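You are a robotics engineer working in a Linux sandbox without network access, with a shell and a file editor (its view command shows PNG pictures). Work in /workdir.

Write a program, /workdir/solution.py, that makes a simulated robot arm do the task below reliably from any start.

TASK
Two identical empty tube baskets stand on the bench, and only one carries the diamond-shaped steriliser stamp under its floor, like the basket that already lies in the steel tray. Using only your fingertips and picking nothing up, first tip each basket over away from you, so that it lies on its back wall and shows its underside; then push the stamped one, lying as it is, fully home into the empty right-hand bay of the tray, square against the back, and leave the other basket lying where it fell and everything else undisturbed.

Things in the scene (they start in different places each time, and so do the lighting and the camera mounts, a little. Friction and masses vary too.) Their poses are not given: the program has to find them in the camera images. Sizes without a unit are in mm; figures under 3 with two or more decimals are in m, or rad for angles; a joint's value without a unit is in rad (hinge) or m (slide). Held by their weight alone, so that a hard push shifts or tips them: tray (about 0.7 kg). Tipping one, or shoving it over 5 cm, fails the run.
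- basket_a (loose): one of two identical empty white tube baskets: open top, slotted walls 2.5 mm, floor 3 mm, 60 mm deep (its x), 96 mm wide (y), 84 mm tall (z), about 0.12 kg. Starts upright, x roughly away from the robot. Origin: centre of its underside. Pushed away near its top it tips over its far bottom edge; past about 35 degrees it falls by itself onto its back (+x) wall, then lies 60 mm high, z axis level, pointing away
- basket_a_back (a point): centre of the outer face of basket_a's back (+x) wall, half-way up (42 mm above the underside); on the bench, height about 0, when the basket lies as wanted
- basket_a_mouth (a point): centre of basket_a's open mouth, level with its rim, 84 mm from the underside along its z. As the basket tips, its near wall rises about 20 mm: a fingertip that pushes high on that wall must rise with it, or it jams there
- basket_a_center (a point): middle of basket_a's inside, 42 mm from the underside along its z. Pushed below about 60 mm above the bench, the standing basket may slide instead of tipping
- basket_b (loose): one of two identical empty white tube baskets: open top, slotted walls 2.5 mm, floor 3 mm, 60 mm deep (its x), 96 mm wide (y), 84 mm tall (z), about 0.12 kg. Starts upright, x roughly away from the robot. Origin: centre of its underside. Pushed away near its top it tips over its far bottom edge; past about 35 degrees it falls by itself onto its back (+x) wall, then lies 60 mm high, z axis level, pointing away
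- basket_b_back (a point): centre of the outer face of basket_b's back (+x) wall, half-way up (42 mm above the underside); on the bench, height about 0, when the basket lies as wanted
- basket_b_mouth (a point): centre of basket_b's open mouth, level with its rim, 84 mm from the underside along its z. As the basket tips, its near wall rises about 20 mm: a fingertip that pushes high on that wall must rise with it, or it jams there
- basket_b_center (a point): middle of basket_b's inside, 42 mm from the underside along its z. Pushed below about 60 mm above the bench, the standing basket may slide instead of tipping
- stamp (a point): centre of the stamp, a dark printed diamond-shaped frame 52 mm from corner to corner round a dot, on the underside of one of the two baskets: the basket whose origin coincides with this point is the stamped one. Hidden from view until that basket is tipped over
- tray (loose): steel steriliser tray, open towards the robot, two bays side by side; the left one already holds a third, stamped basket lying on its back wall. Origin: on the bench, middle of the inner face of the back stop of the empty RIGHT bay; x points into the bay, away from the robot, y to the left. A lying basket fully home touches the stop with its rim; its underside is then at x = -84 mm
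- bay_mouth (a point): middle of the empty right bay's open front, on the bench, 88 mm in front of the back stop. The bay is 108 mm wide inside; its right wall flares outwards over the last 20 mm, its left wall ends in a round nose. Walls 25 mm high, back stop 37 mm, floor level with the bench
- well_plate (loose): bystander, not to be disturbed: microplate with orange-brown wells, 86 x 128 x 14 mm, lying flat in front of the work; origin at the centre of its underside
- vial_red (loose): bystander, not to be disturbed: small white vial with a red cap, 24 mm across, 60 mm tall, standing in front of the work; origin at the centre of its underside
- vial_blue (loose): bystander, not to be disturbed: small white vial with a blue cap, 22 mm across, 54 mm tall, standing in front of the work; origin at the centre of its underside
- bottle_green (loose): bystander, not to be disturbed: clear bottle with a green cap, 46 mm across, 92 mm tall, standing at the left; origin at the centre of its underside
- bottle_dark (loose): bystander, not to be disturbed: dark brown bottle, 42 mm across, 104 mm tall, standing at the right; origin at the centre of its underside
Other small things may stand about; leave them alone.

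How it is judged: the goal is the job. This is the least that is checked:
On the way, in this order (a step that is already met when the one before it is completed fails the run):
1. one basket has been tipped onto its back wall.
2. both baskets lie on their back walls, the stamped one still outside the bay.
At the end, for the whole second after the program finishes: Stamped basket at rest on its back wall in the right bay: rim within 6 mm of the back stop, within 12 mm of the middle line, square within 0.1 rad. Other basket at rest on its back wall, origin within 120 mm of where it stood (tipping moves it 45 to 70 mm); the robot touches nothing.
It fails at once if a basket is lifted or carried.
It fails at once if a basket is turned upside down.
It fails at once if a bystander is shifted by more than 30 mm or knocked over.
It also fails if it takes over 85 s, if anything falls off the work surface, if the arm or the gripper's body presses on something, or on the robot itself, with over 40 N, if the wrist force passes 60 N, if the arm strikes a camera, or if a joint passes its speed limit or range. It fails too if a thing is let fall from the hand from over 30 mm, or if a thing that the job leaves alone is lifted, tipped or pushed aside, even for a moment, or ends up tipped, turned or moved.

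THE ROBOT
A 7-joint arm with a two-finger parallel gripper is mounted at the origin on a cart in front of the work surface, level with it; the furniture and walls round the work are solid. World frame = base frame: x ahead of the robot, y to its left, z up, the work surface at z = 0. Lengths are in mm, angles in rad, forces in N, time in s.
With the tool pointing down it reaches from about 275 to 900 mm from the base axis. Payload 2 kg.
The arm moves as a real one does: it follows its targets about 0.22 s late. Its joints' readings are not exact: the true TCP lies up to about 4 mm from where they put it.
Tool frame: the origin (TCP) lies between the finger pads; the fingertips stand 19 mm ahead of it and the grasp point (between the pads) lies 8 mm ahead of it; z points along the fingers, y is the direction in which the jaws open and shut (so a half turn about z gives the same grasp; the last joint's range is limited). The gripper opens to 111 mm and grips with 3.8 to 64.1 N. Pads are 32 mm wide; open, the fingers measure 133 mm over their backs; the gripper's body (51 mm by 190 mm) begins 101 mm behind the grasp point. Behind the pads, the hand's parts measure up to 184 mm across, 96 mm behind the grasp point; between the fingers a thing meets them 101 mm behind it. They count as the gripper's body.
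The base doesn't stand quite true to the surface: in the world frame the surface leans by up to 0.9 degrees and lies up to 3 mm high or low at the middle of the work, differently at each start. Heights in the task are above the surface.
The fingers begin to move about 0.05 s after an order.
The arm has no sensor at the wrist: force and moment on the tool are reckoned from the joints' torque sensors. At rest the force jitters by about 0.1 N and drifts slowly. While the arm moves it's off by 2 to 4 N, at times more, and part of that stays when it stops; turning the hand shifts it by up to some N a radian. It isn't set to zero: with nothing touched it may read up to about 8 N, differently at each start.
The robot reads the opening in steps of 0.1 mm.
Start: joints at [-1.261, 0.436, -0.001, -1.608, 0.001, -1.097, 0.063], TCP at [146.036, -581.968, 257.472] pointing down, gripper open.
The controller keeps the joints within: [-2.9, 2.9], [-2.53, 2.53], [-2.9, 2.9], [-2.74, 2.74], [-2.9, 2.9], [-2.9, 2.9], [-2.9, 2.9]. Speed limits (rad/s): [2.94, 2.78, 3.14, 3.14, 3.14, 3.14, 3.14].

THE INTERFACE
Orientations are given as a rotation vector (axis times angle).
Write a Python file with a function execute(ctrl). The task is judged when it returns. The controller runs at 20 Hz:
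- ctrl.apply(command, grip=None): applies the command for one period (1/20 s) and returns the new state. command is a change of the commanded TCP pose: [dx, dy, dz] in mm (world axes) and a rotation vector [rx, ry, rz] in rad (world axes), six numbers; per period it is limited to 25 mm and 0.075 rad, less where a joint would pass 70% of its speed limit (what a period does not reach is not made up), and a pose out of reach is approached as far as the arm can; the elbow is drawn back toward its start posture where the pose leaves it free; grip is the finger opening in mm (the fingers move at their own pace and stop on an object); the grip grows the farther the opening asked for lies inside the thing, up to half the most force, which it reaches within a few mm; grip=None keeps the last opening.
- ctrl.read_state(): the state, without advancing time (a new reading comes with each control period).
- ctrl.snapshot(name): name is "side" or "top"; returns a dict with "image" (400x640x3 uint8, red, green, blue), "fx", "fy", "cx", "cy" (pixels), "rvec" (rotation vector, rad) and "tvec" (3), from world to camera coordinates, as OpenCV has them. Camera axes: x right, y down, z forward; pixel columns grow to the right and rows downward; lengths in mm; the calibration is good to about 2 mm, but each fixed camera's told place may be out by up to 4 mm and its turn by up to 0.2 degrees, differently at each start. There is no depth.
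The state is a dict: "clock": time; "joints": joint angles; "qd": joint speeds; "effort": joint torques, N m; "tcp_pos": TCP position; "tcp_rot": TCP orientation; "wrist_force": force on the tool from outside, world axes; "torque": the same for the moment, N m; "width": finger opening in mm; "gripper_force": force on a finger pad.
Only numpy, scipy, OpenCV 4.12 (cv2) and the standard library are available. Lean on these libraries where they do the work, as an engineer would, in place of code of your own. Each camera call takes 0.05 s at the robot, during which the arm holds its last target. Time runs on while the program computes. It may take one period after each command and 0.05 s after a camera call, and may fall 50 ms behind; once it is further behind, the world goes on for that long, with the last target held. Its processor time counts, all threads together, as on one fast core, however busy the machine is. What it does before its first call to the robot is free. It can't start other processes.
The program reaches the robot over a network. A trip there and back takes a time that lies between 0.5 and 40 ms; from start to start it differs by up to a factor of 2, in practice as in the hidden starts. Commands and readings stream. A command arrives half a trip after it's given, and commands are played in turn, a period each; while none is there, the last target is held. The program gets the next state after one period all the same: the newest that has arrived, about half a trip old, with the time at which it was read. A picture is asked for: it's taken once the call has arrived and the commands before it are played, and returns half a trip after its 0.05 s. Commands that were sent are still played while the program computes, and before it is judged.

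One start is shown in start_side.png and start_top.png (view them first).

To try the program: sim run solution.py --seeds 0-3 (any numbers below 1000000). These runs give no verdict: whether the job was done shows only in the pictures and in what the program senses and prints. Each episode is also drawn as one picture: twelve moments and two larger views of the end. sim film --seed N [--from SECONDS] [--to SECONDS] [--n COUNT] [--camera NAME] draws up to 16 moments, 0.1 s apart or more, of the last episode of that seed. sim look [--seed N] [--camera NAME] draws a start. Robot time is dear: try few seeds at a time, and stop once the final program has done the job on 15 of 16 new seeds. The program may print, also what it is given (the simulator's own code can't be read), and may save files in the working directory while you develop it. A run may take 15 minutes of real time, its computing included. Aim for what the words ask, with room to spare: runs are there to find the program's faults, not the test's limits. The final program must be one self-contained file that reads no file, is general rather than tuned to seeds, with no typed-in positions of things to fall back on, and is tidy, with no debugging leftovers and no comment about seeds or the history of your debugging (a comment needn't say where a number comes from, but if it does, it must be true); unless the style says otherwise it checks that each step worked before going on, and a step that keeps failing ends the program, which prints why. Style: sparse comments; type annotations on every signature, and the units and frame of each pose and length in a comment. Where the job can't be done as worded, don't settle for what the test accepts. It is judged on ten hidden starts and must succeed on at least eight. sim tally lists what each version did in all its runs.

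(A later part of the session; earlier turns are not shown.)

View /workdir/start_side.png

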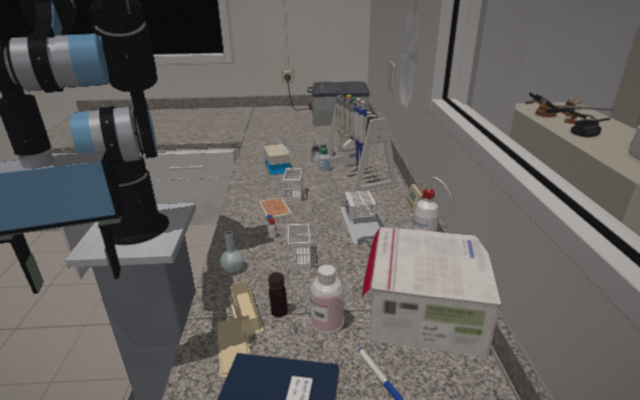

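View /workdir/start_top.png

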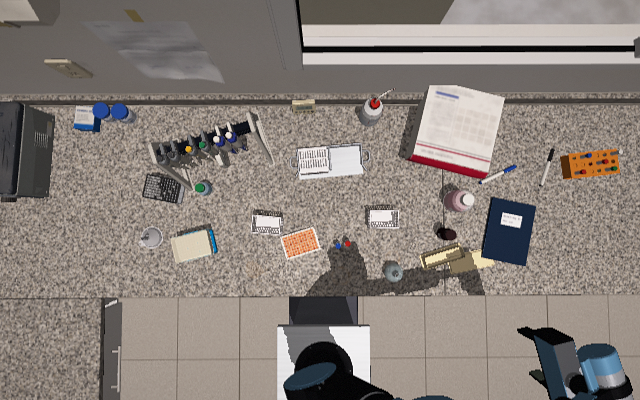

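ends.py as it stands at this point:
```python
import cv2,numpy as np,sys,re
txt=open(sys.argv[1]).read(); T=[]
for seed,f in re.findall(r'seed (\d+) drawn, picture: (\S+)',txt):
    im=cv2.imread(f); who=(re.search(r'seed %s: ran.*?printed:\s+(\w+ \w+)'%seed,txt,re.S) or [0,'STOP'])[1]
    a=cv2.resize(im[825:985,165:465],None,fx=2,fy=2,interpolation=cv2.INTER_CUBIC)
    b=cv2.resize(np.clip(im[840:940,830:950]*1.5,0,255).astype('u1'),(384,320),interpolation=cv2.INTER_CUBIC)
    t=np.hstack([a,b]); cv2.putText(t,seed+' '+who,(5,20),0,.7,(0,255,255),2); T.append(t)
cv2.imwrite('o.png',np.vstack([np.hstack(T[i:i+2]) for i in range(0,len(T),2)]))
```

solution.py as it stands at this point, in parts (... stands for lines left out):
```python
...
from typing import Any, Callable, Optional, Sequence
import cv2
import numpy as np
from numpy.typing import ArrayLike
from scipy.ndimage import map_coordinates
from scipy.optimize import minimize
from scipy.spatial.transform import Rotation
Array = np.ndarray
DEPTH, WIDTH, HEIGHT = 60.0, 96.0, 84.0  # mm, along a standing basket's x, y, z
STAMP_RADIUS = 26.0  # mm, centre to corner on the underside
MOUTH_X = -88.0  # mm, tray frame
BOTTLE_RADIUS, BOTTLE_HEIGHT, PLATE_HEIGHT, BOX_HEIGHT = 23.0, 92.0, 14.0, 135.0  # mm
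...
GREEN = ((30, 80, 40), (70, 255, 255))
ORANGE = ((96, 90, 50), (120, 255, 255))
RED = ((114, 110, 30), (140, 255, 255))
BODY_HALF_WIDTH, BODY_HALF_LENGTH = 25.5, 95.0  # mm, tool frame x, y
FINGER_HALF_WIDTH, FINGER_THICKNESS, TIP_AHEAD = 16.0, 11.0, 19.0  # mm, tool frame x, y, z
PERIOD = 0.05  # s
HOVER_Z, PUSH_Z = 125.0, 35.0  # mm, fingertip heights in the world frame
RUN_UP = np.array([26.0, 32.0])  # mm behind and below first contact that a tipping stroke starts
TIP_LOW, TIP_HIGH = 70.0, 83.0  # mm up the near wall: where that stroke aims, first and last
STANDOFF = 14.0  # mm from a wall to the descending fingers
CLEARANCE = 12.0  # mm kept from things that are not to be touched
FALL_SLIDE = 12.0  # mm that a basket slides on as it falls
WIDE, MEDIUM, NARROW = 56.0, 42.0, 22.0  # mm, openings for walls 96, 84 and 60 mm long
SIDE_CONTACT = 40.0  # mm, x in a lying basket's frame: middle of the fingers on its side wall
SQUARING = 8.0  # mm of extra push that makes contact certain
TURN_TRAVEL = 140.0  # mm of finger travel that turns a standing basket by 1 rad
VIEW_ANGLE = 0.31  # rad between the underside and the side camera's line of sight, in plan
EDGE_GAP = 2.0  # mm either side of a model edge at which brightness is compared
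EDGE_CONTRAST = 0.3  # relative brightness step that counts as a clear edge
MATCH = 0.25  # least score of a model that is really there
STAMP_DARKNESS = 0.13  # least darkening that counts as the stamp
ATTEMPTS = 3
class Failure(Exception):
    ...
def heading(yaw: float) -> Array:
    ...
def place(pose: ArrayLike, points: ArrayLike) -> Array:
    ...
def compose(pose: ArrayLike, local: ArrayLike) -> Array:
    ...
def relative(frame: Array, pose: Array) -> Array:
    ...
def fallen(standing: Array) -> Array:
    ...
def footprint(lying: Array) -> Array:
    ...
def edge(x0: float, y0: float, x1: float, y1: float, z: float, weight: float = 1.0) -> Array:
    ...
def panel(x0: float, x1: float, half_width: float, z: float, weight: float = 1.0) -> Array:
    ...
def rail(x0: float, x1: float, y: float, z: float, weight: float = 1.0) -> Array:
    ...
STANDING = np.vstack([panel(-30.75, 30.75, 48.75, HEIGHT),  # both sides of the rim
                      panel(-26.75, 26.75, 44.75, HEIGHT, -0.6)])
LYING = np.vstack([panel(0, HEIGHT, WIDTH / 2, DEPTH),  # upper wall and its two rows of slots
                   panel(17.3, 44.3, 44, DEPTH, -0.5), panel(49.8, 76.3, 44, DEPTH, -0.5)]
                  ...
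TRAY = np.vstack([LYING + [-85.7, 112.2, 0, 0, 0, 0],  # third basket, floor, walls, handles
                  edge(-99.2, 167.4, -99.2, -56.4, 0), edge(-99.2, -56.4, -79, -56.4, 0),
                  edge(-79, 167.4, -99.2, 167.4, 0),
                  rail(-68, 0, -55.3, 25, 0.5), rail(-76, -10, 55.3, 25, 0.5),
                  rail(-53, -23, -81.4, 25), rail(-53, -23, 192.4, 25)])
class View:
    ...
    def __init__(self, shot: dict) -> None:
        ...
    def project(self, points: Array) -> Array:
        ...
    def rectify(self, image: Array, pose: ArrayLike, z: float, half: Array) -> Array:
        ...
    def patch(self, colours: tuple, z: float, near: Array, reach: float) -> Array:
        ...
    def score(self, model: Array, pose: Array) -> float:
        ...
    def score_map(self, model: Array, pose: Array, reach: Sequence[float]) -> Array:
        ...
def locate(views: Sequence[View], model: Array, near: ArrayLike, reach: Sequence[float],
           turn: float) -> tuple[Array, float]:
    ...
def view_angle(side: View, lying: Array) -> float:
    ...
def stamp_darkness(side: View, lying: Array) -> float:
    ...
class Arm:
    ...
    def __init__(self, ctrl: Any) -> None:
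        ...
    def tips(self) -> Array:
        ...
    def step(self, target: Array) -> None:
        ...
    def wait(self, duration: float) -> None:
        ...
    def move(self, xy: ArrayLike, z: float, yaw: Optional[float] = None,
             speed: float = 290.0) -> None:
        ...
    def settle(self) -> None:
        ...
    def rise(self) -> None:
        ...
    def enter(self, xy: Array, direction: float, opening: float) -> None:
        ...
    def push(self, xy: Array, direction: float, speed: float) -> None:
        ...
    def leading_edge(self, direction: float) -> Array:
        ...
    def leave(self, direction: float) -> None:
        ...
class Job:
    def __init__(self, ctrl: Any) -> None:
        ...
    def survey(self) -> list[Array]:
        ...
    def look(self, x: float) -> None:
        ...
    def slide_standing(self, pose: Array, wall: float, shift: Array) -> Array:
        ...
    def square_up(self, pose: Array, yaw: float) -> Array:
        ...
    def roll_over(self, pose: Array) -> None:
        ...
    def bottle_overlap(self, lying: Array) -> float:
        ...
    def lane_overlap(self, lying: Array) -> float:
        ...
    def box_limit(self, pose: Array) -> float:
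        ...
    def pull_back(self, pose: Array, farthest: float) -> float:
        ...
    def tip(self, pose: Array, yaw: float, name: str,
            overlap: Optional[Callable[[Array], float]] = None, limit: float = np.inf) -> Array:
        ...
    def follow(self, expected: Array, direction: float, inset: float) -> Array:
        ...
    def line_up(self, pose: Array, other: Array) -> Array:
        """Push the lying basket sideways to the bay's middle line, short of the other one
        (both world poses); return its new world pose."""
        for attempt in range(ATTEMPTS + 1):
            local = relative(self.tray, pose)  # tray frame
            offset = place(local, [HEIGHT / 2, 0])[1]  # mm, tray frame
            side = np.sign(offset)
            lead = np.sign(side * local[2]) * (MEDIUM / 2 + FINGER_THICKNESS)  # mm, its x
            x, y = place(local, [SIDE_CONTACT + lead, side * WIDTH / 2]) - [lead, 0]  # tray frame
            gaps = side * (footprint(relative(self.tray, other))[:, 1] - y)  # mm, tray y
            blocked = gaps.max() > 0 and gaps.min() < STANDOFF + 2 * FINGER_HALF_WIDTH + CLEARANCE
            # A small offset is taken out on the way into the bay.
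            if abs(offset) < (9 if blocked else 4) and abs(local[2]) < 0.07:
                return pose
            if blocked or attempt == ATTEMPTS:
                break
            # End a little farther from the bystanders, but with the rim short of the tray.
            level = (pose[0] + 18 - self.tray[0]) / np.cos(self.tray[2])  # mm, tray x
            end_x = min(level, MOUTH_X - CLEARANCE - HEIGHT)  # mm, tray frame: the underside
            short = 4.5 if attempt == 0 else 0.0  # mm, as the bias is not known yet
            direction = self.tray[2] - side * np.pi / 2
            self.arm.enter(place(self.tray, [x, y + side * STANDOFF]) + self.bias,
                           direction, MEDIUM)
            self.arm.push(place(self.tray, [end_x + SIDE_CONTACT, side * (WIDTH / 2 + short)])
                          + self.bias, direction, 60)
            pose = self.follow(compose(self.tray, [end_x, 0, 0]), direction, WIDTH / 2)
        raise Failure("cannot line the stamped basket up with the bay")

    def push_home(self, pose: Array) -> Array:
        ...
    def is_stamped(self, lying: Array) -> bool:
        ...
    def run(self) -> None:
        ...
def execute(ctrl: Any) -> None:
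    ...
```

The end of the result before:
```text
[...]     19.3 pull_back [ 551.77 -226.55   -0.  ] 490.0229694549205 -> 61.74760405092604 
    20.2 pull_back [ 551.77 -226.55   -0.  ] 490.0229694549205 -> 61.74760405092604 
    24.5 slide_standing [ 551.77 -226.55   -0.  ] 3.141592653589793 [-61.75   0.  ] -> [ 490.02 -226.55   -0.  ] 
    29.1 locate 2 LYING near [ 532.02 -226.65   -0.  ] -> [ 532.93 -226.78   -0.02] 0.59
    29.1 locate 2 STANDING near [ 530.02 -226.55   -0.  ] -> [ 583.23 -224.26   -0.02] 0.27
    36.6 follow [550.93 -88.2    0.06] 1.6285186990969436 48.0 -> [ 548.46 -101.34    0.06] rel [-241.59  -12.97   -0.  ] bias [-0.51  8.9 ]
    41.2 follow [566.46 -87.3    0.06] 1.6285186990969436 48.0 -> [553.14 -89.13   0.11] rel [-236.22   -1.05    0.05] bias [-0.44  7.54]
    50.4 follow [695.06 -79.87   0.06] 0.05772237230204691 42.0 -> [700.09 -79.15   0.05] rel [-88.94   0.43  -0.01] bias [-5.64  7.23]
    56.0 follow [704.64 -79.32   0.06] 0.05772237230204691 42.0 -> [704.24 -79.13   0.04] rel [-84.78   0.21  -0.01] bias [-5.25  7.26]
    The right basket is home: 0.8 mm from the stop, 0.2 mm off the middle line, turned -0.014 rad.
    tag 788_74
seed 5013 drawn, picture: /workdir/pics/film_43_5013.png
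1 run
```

```bash
cd /workdir; python3 - <<'E'
s=open('solution.py').read()
a="            level = (pose[0] + 18 - self.tray[0])"
assert a in s
s=s.replace(a,"            drift = min(18.0, abs(offset) / 6)  # mm, world x\n            level = (pose[0] + drift - self.tray[0])")
open('solution.py','w').write(s)
E
sim run solution.py --seeds 7000-7007 > f3.txt; grep -v "drawn\|printed" f3.txt | cut -c1-150; python3 ends.py f3.txt
```

View /workdir/o.png

```text
seed 7000: ran (51.12 s, 0.23 s of it while the program computed)
  peaks (forces smoothed over 0.04 s; joint_speed as a share of its limit): {'wrist_N': 2.46, 'joint_speed': 0.55}
    The left basket is home: 0.5 mm from the stop, -0.0 mm off the middle line, turned -0.007 rad.
seed 7001: ran (57.45 s, 0.18 s of it while the program computed)
  peaks (forces smoothed over 0.04 s; joint_speed as a share of its limit): {'wrist_N': 2.71, 'joint_speed': 0.45}
    The right basket is home: 0.6 mm from the stop, -1.2 mm off the middle line, turned -0.003 rad.
seed 7002: ran (55.92 s, 0.17 s of it while the program computed)
  peaks (forces smoothed over 0.04 s; joint_speed as a share of its limit): {'wrist_N': 2.29, 'joint_speed': 0.43}
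    The right basket is home: 0.1 mm from the stop, 0.5 mm off the middle line, turned 0.005 rad.
seed 7003: ran (56.5 s, 0.25 s of it while the program computed)
  peaks (forces smoothed over 0.04 s; joint_speed as a share of its limit): {'wrist_N': 2.32, 'joint_speed': 0.45}
    The right basket is home: 0.4 mm from the stop, -0.2 mm off the middle line, turned -0.003 rad.
seed 7004: ran (55.88 s, 0.21 s of it while the program computed)
  peaks (forces smoothed over 0.04 s; joint_speed as a share of its limit): {'wrist_N': 2.79, 'joint_speed': 0.45}
    The right basket is home: 0.0 mm from the stop, 0.2 mm off the middle line, turned -0.009 rad.
seed 7005: ran (46.04 s, 0.25 s of it while the program computed)
  peaks (forces smoothed over 0.04 s; joint_speed as a share of its limit): {'wrist_N': 2.41, 'joint_speed': 0.33}
    The left basket is home: 1.0 mm from the stop, 0.4 mm off the middle line, turned -0.005 rad.
seed 7006: ran (57.02 s, 0.19 s of it while the program computed)
  peaks (forces smoothed over 0.04 s; joint_speed as a share of its limit): {'wrist_N': 2.31, 'joint_speed': 0.44}
    The right basket is home: 0.5 mm from the stop, -0.2 mm off the middle line, turned 0.005 rad.
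seed 7007: ran (57.32 s, 0.2 s of it while the program computed)
  peaks (forces smoothed over 0.04 s; joint_speed as a share of its limit): {'wrist_N': 2.31, 'joint_speed': 0.45}
    The right basket is home: 0.0 mm from the stop, -1.1 mm off the middle line, turned 0.007 rad.
8 run
```

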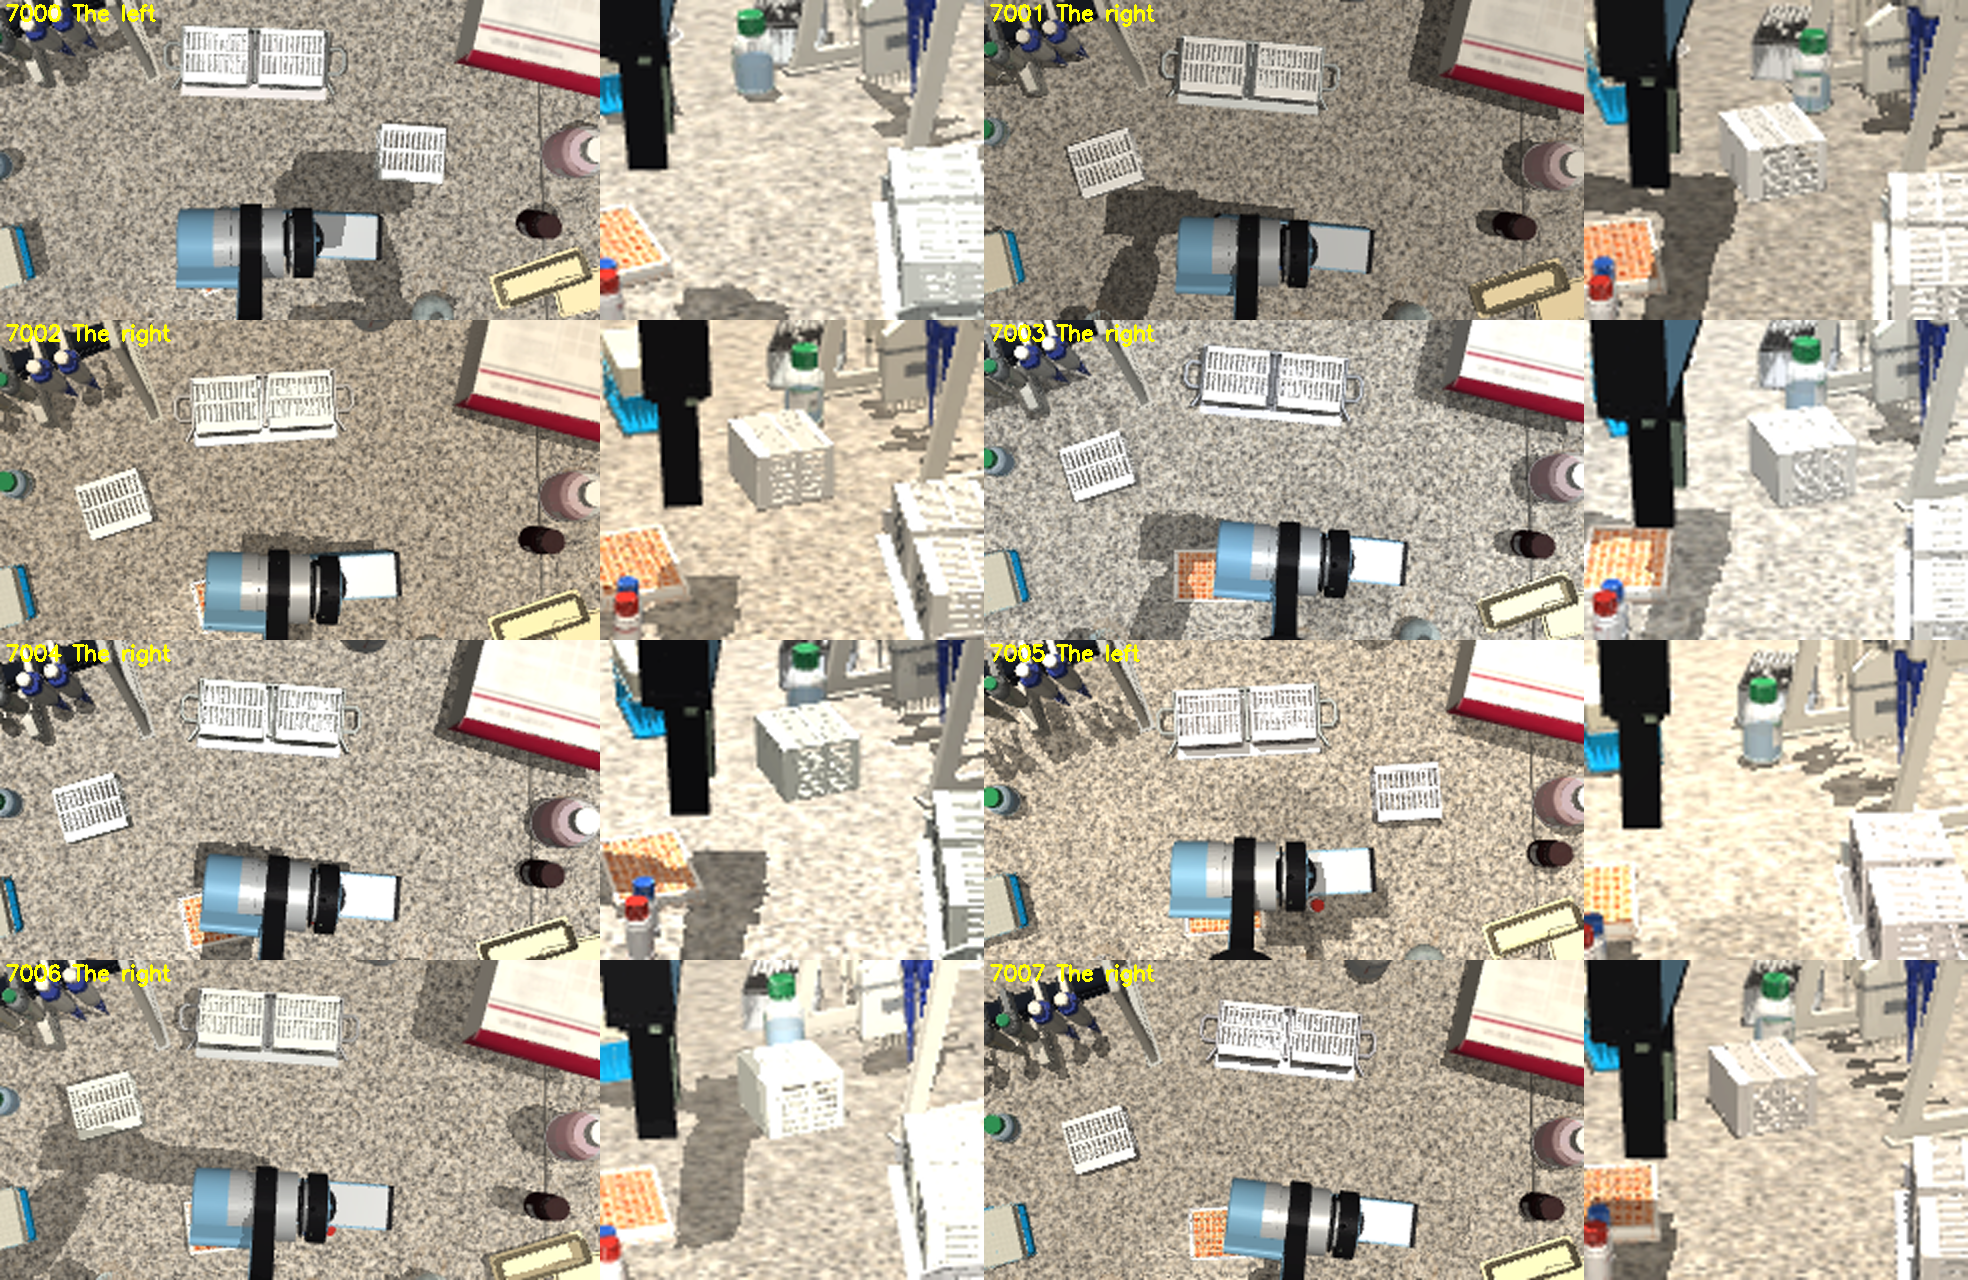

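```bash
cd /workdir; sim run solution.py --seeds 7008-7015 > f4.txt; grep -v "drawn\|printed" f4.txt | cut -c1-150; python3 ends.py f4.txt; sim tally | tail -3
python3 - <<'E'
import cv2,numpy as np,re
txt=open('/workdir/f3.txt').read()+open('/workdir/f4.txt').read(); T=[]
for seed,f in re.findall(r'seed (\d+) drawn, picture: (\S+)',txt):
    if re.search(r'seed %s: ran.*?printed:\s+The (\w+)'%seed,txt,re.S)[1]!='left': continue
    im=cv2.imread(f); t=np.vstack([cv2.resize(im[835:895,250:360],None,fx=4,fy=4,interpolation=cv2.INTER_CUBIC),cv2.resize(im[880:950,895:985],(440,342),interpolation=cv2.INTER_CUBIC)]); cv2.putText(t,seed,(5,20),0,.7,(0,255,255),2); T.append(t)
T+=[T[0]*0]*(-len(T)%4)
cv2.imwrite('/workdir/o2.png',np.vstack([np.hstack(T[i:i+4]) for i in range(0,len(T),4)]))
E
```

View /workdir/o.png

View /workdir/o2.png

```text
seed 7008: ran (55.69 s, 0.23 s of it while the program computed)
  peaks (forces smoothed over 0.04 s; joint_speed as a share of its limit): {'wrist_N': 3.07, 'joint_speed': 0.34}
    The left basket is home: 0.7 mm from the stop, 0.0 mm off the middle line, turned -0.013 rad.
seed 7009: ran (45.93 s, 0.26 s of it while the program computed)
  peaks (forces smoothed over 0.04 s; joint_speed as a share of its limit): {'wrist_N': 2.41, 'joint_speed': 0.34}
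    The left basket is home: 0.5 mm from the stop, 1.1 mm off the middle line, turned -0.023 rad.
seed 7010: ran (56.0 s, 0.26 s of it while the program computed)
  peaks (forces smoothed over 0.04 s; joint_speed as a share of its limit): {'wrist_N': 2.31, 'joint_speed': 0.54}
    The left basket is home: 0.8 mm from the stop, 0.8 mm off the middle line, turned -0.008 rad.
seed 7011: ran (55.8 s, 0.17 s of it while the program computed)
  peaks (forces smoothed over 0.04 s; joint_speed as a share of its limit): {'wrist_N': 2.3, 'joint_speed': 0.35}
    The right basket is home: 0.6 mm from the stop, 0.8 mm off the middle line, turned -0.026 rad.
seed 7012: ran (57.67 s, 0.17 s of it while the program computed)
  peaks (forces smoothed over 0.04 s; joint_speed as a share of its limit): {'wrist_N': 2.27, 'joint_speed': 0.42}
    The left basket is home: 0.8 mm from the stop, -1.4 mm off the middle line, turned 0.009 rad.
seed 7013: ran (53.68 s, 0.17 s of it while the program computed)
  peaks (forces smoothed over 0.04 s; joint_speed as a share of its limit): {'wrist_N': 2.44, 'joint_speed': 0.41}
    The left basket is home: 0.5 mm from the stop, 0.0 mm off the middle line, turned -0.007 rad.
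seed 7014: ran (55.68 s, 0.24 s of it while the program computed)
  peaks (forces smoothed over 0.04 s; joint_speed as a share of its limit): {'wrist_N': 2.3, 'joint_speed': 0.44}
    The right basket is home: 0.7 mm from the stop, -0.6 mm off the middle line, turned -0.004 rad.
seed 7015: ran (56.23 s, 0.21 s of it while the program computed)
  peaks (forces smoothed over 0.04 s; joint_speed as a share of its limit): {'wrist_N': 2.69, 'joint_speed': 0.43}
    The right basket is home: 0.5 mm from the stop, -0.5 mm off the middle line, turned -0.000 rad.
8 run
version 8, solution.py: 16 runs, on seeds 5000-5015; peak wrist force 41 N, highest fall 0 mm, largest shift of a thing to be left alone 1 mm
version 9, dev.py: 1 runs, on seeds 5013; peak wrist force 2 N, highest fall 0 mm, largest shift of a thing to be left alone 1 mm
version 10, solution.py as it stands: 16 runs, on seeds 7000-7015; peak wrist force 3 N, highest fall 1 mm, largest shift of a thing to be left alone 1 mm
```

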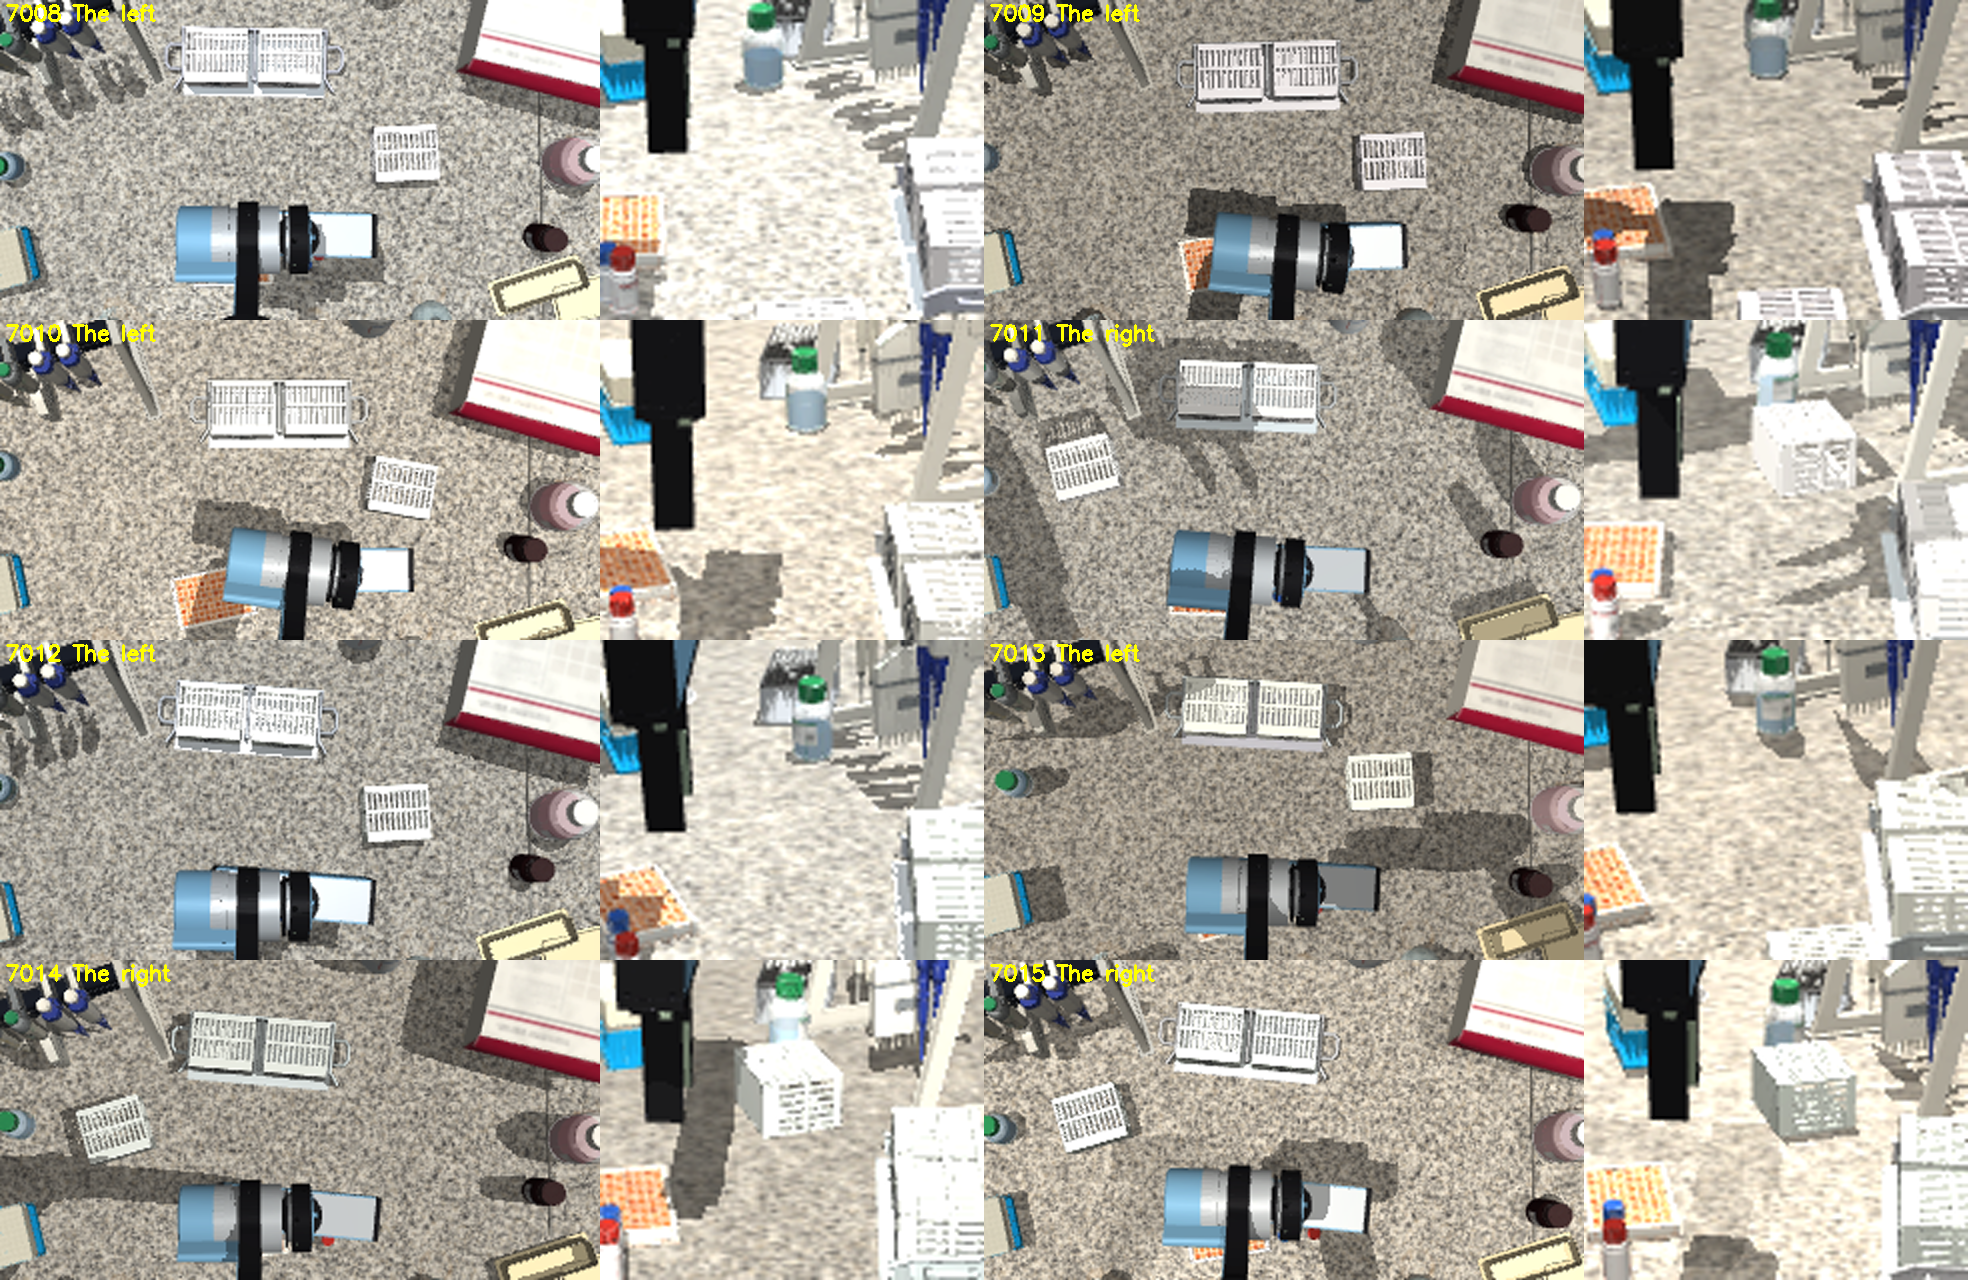

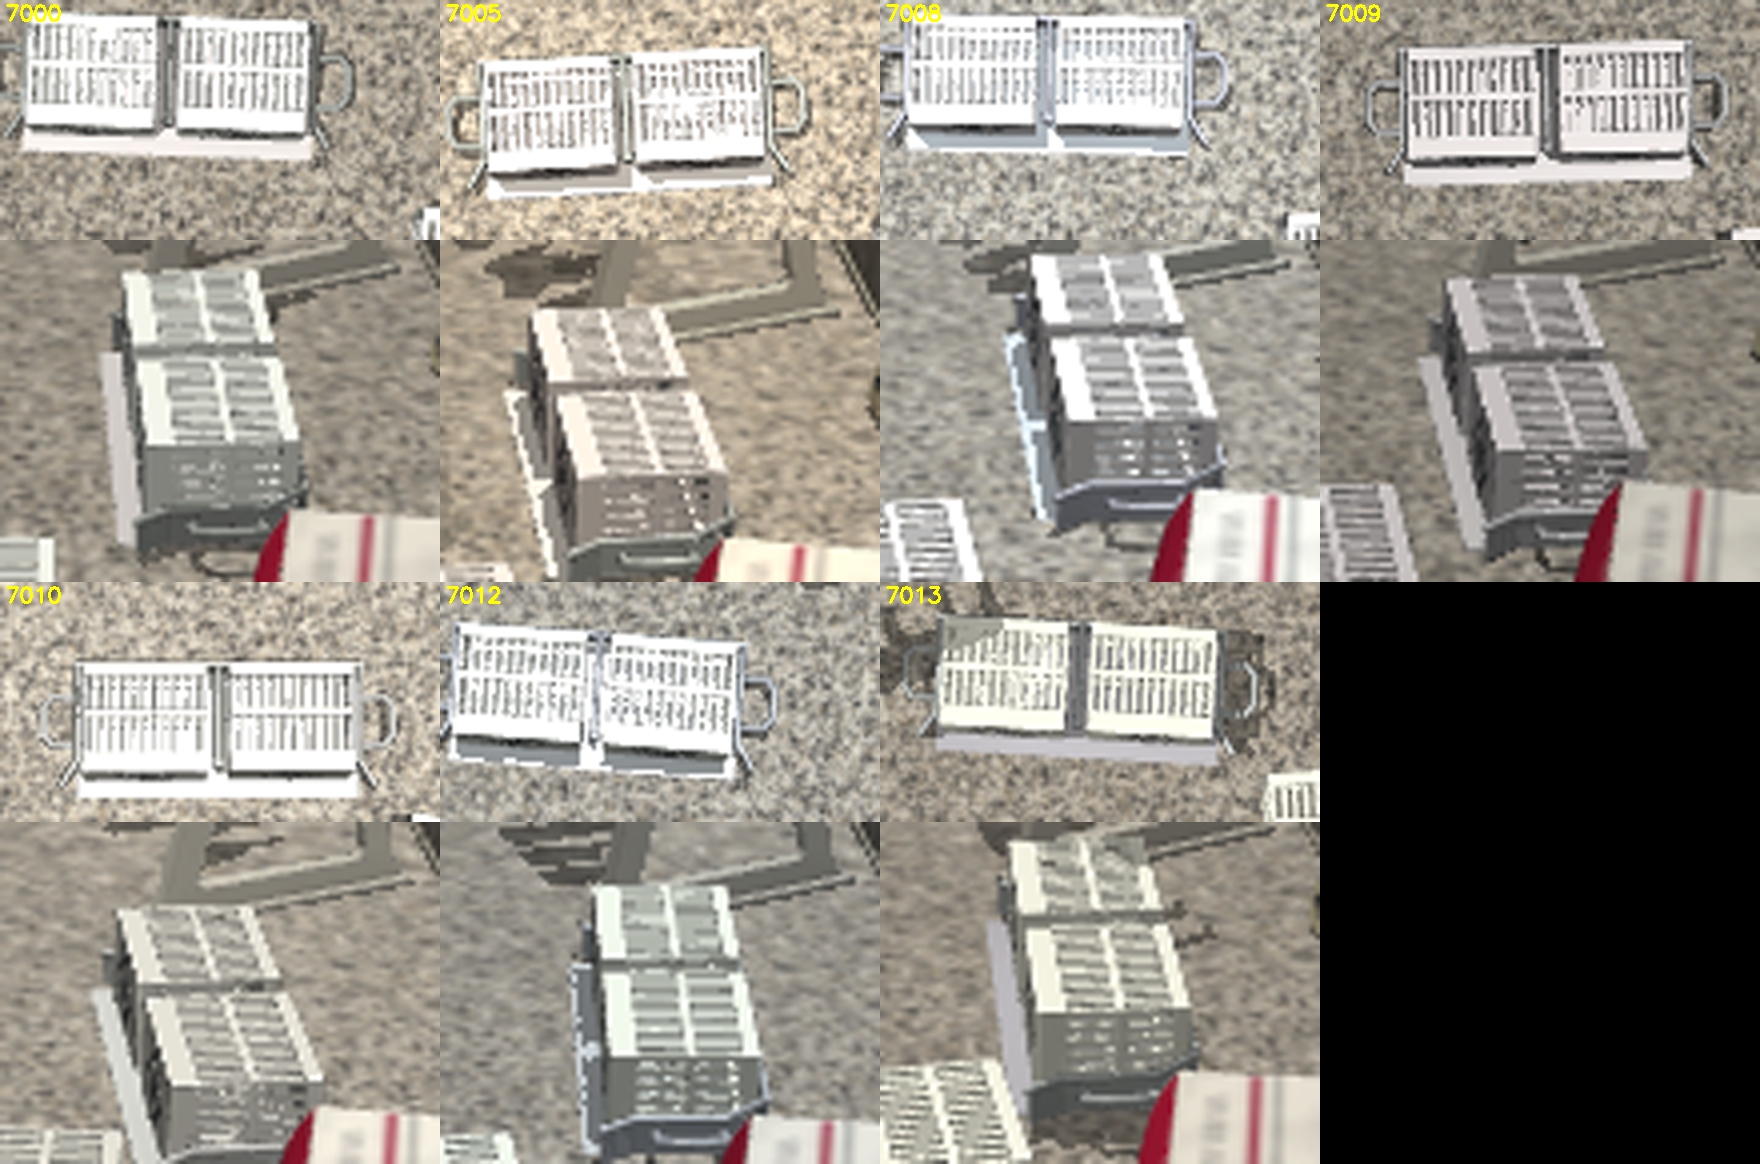

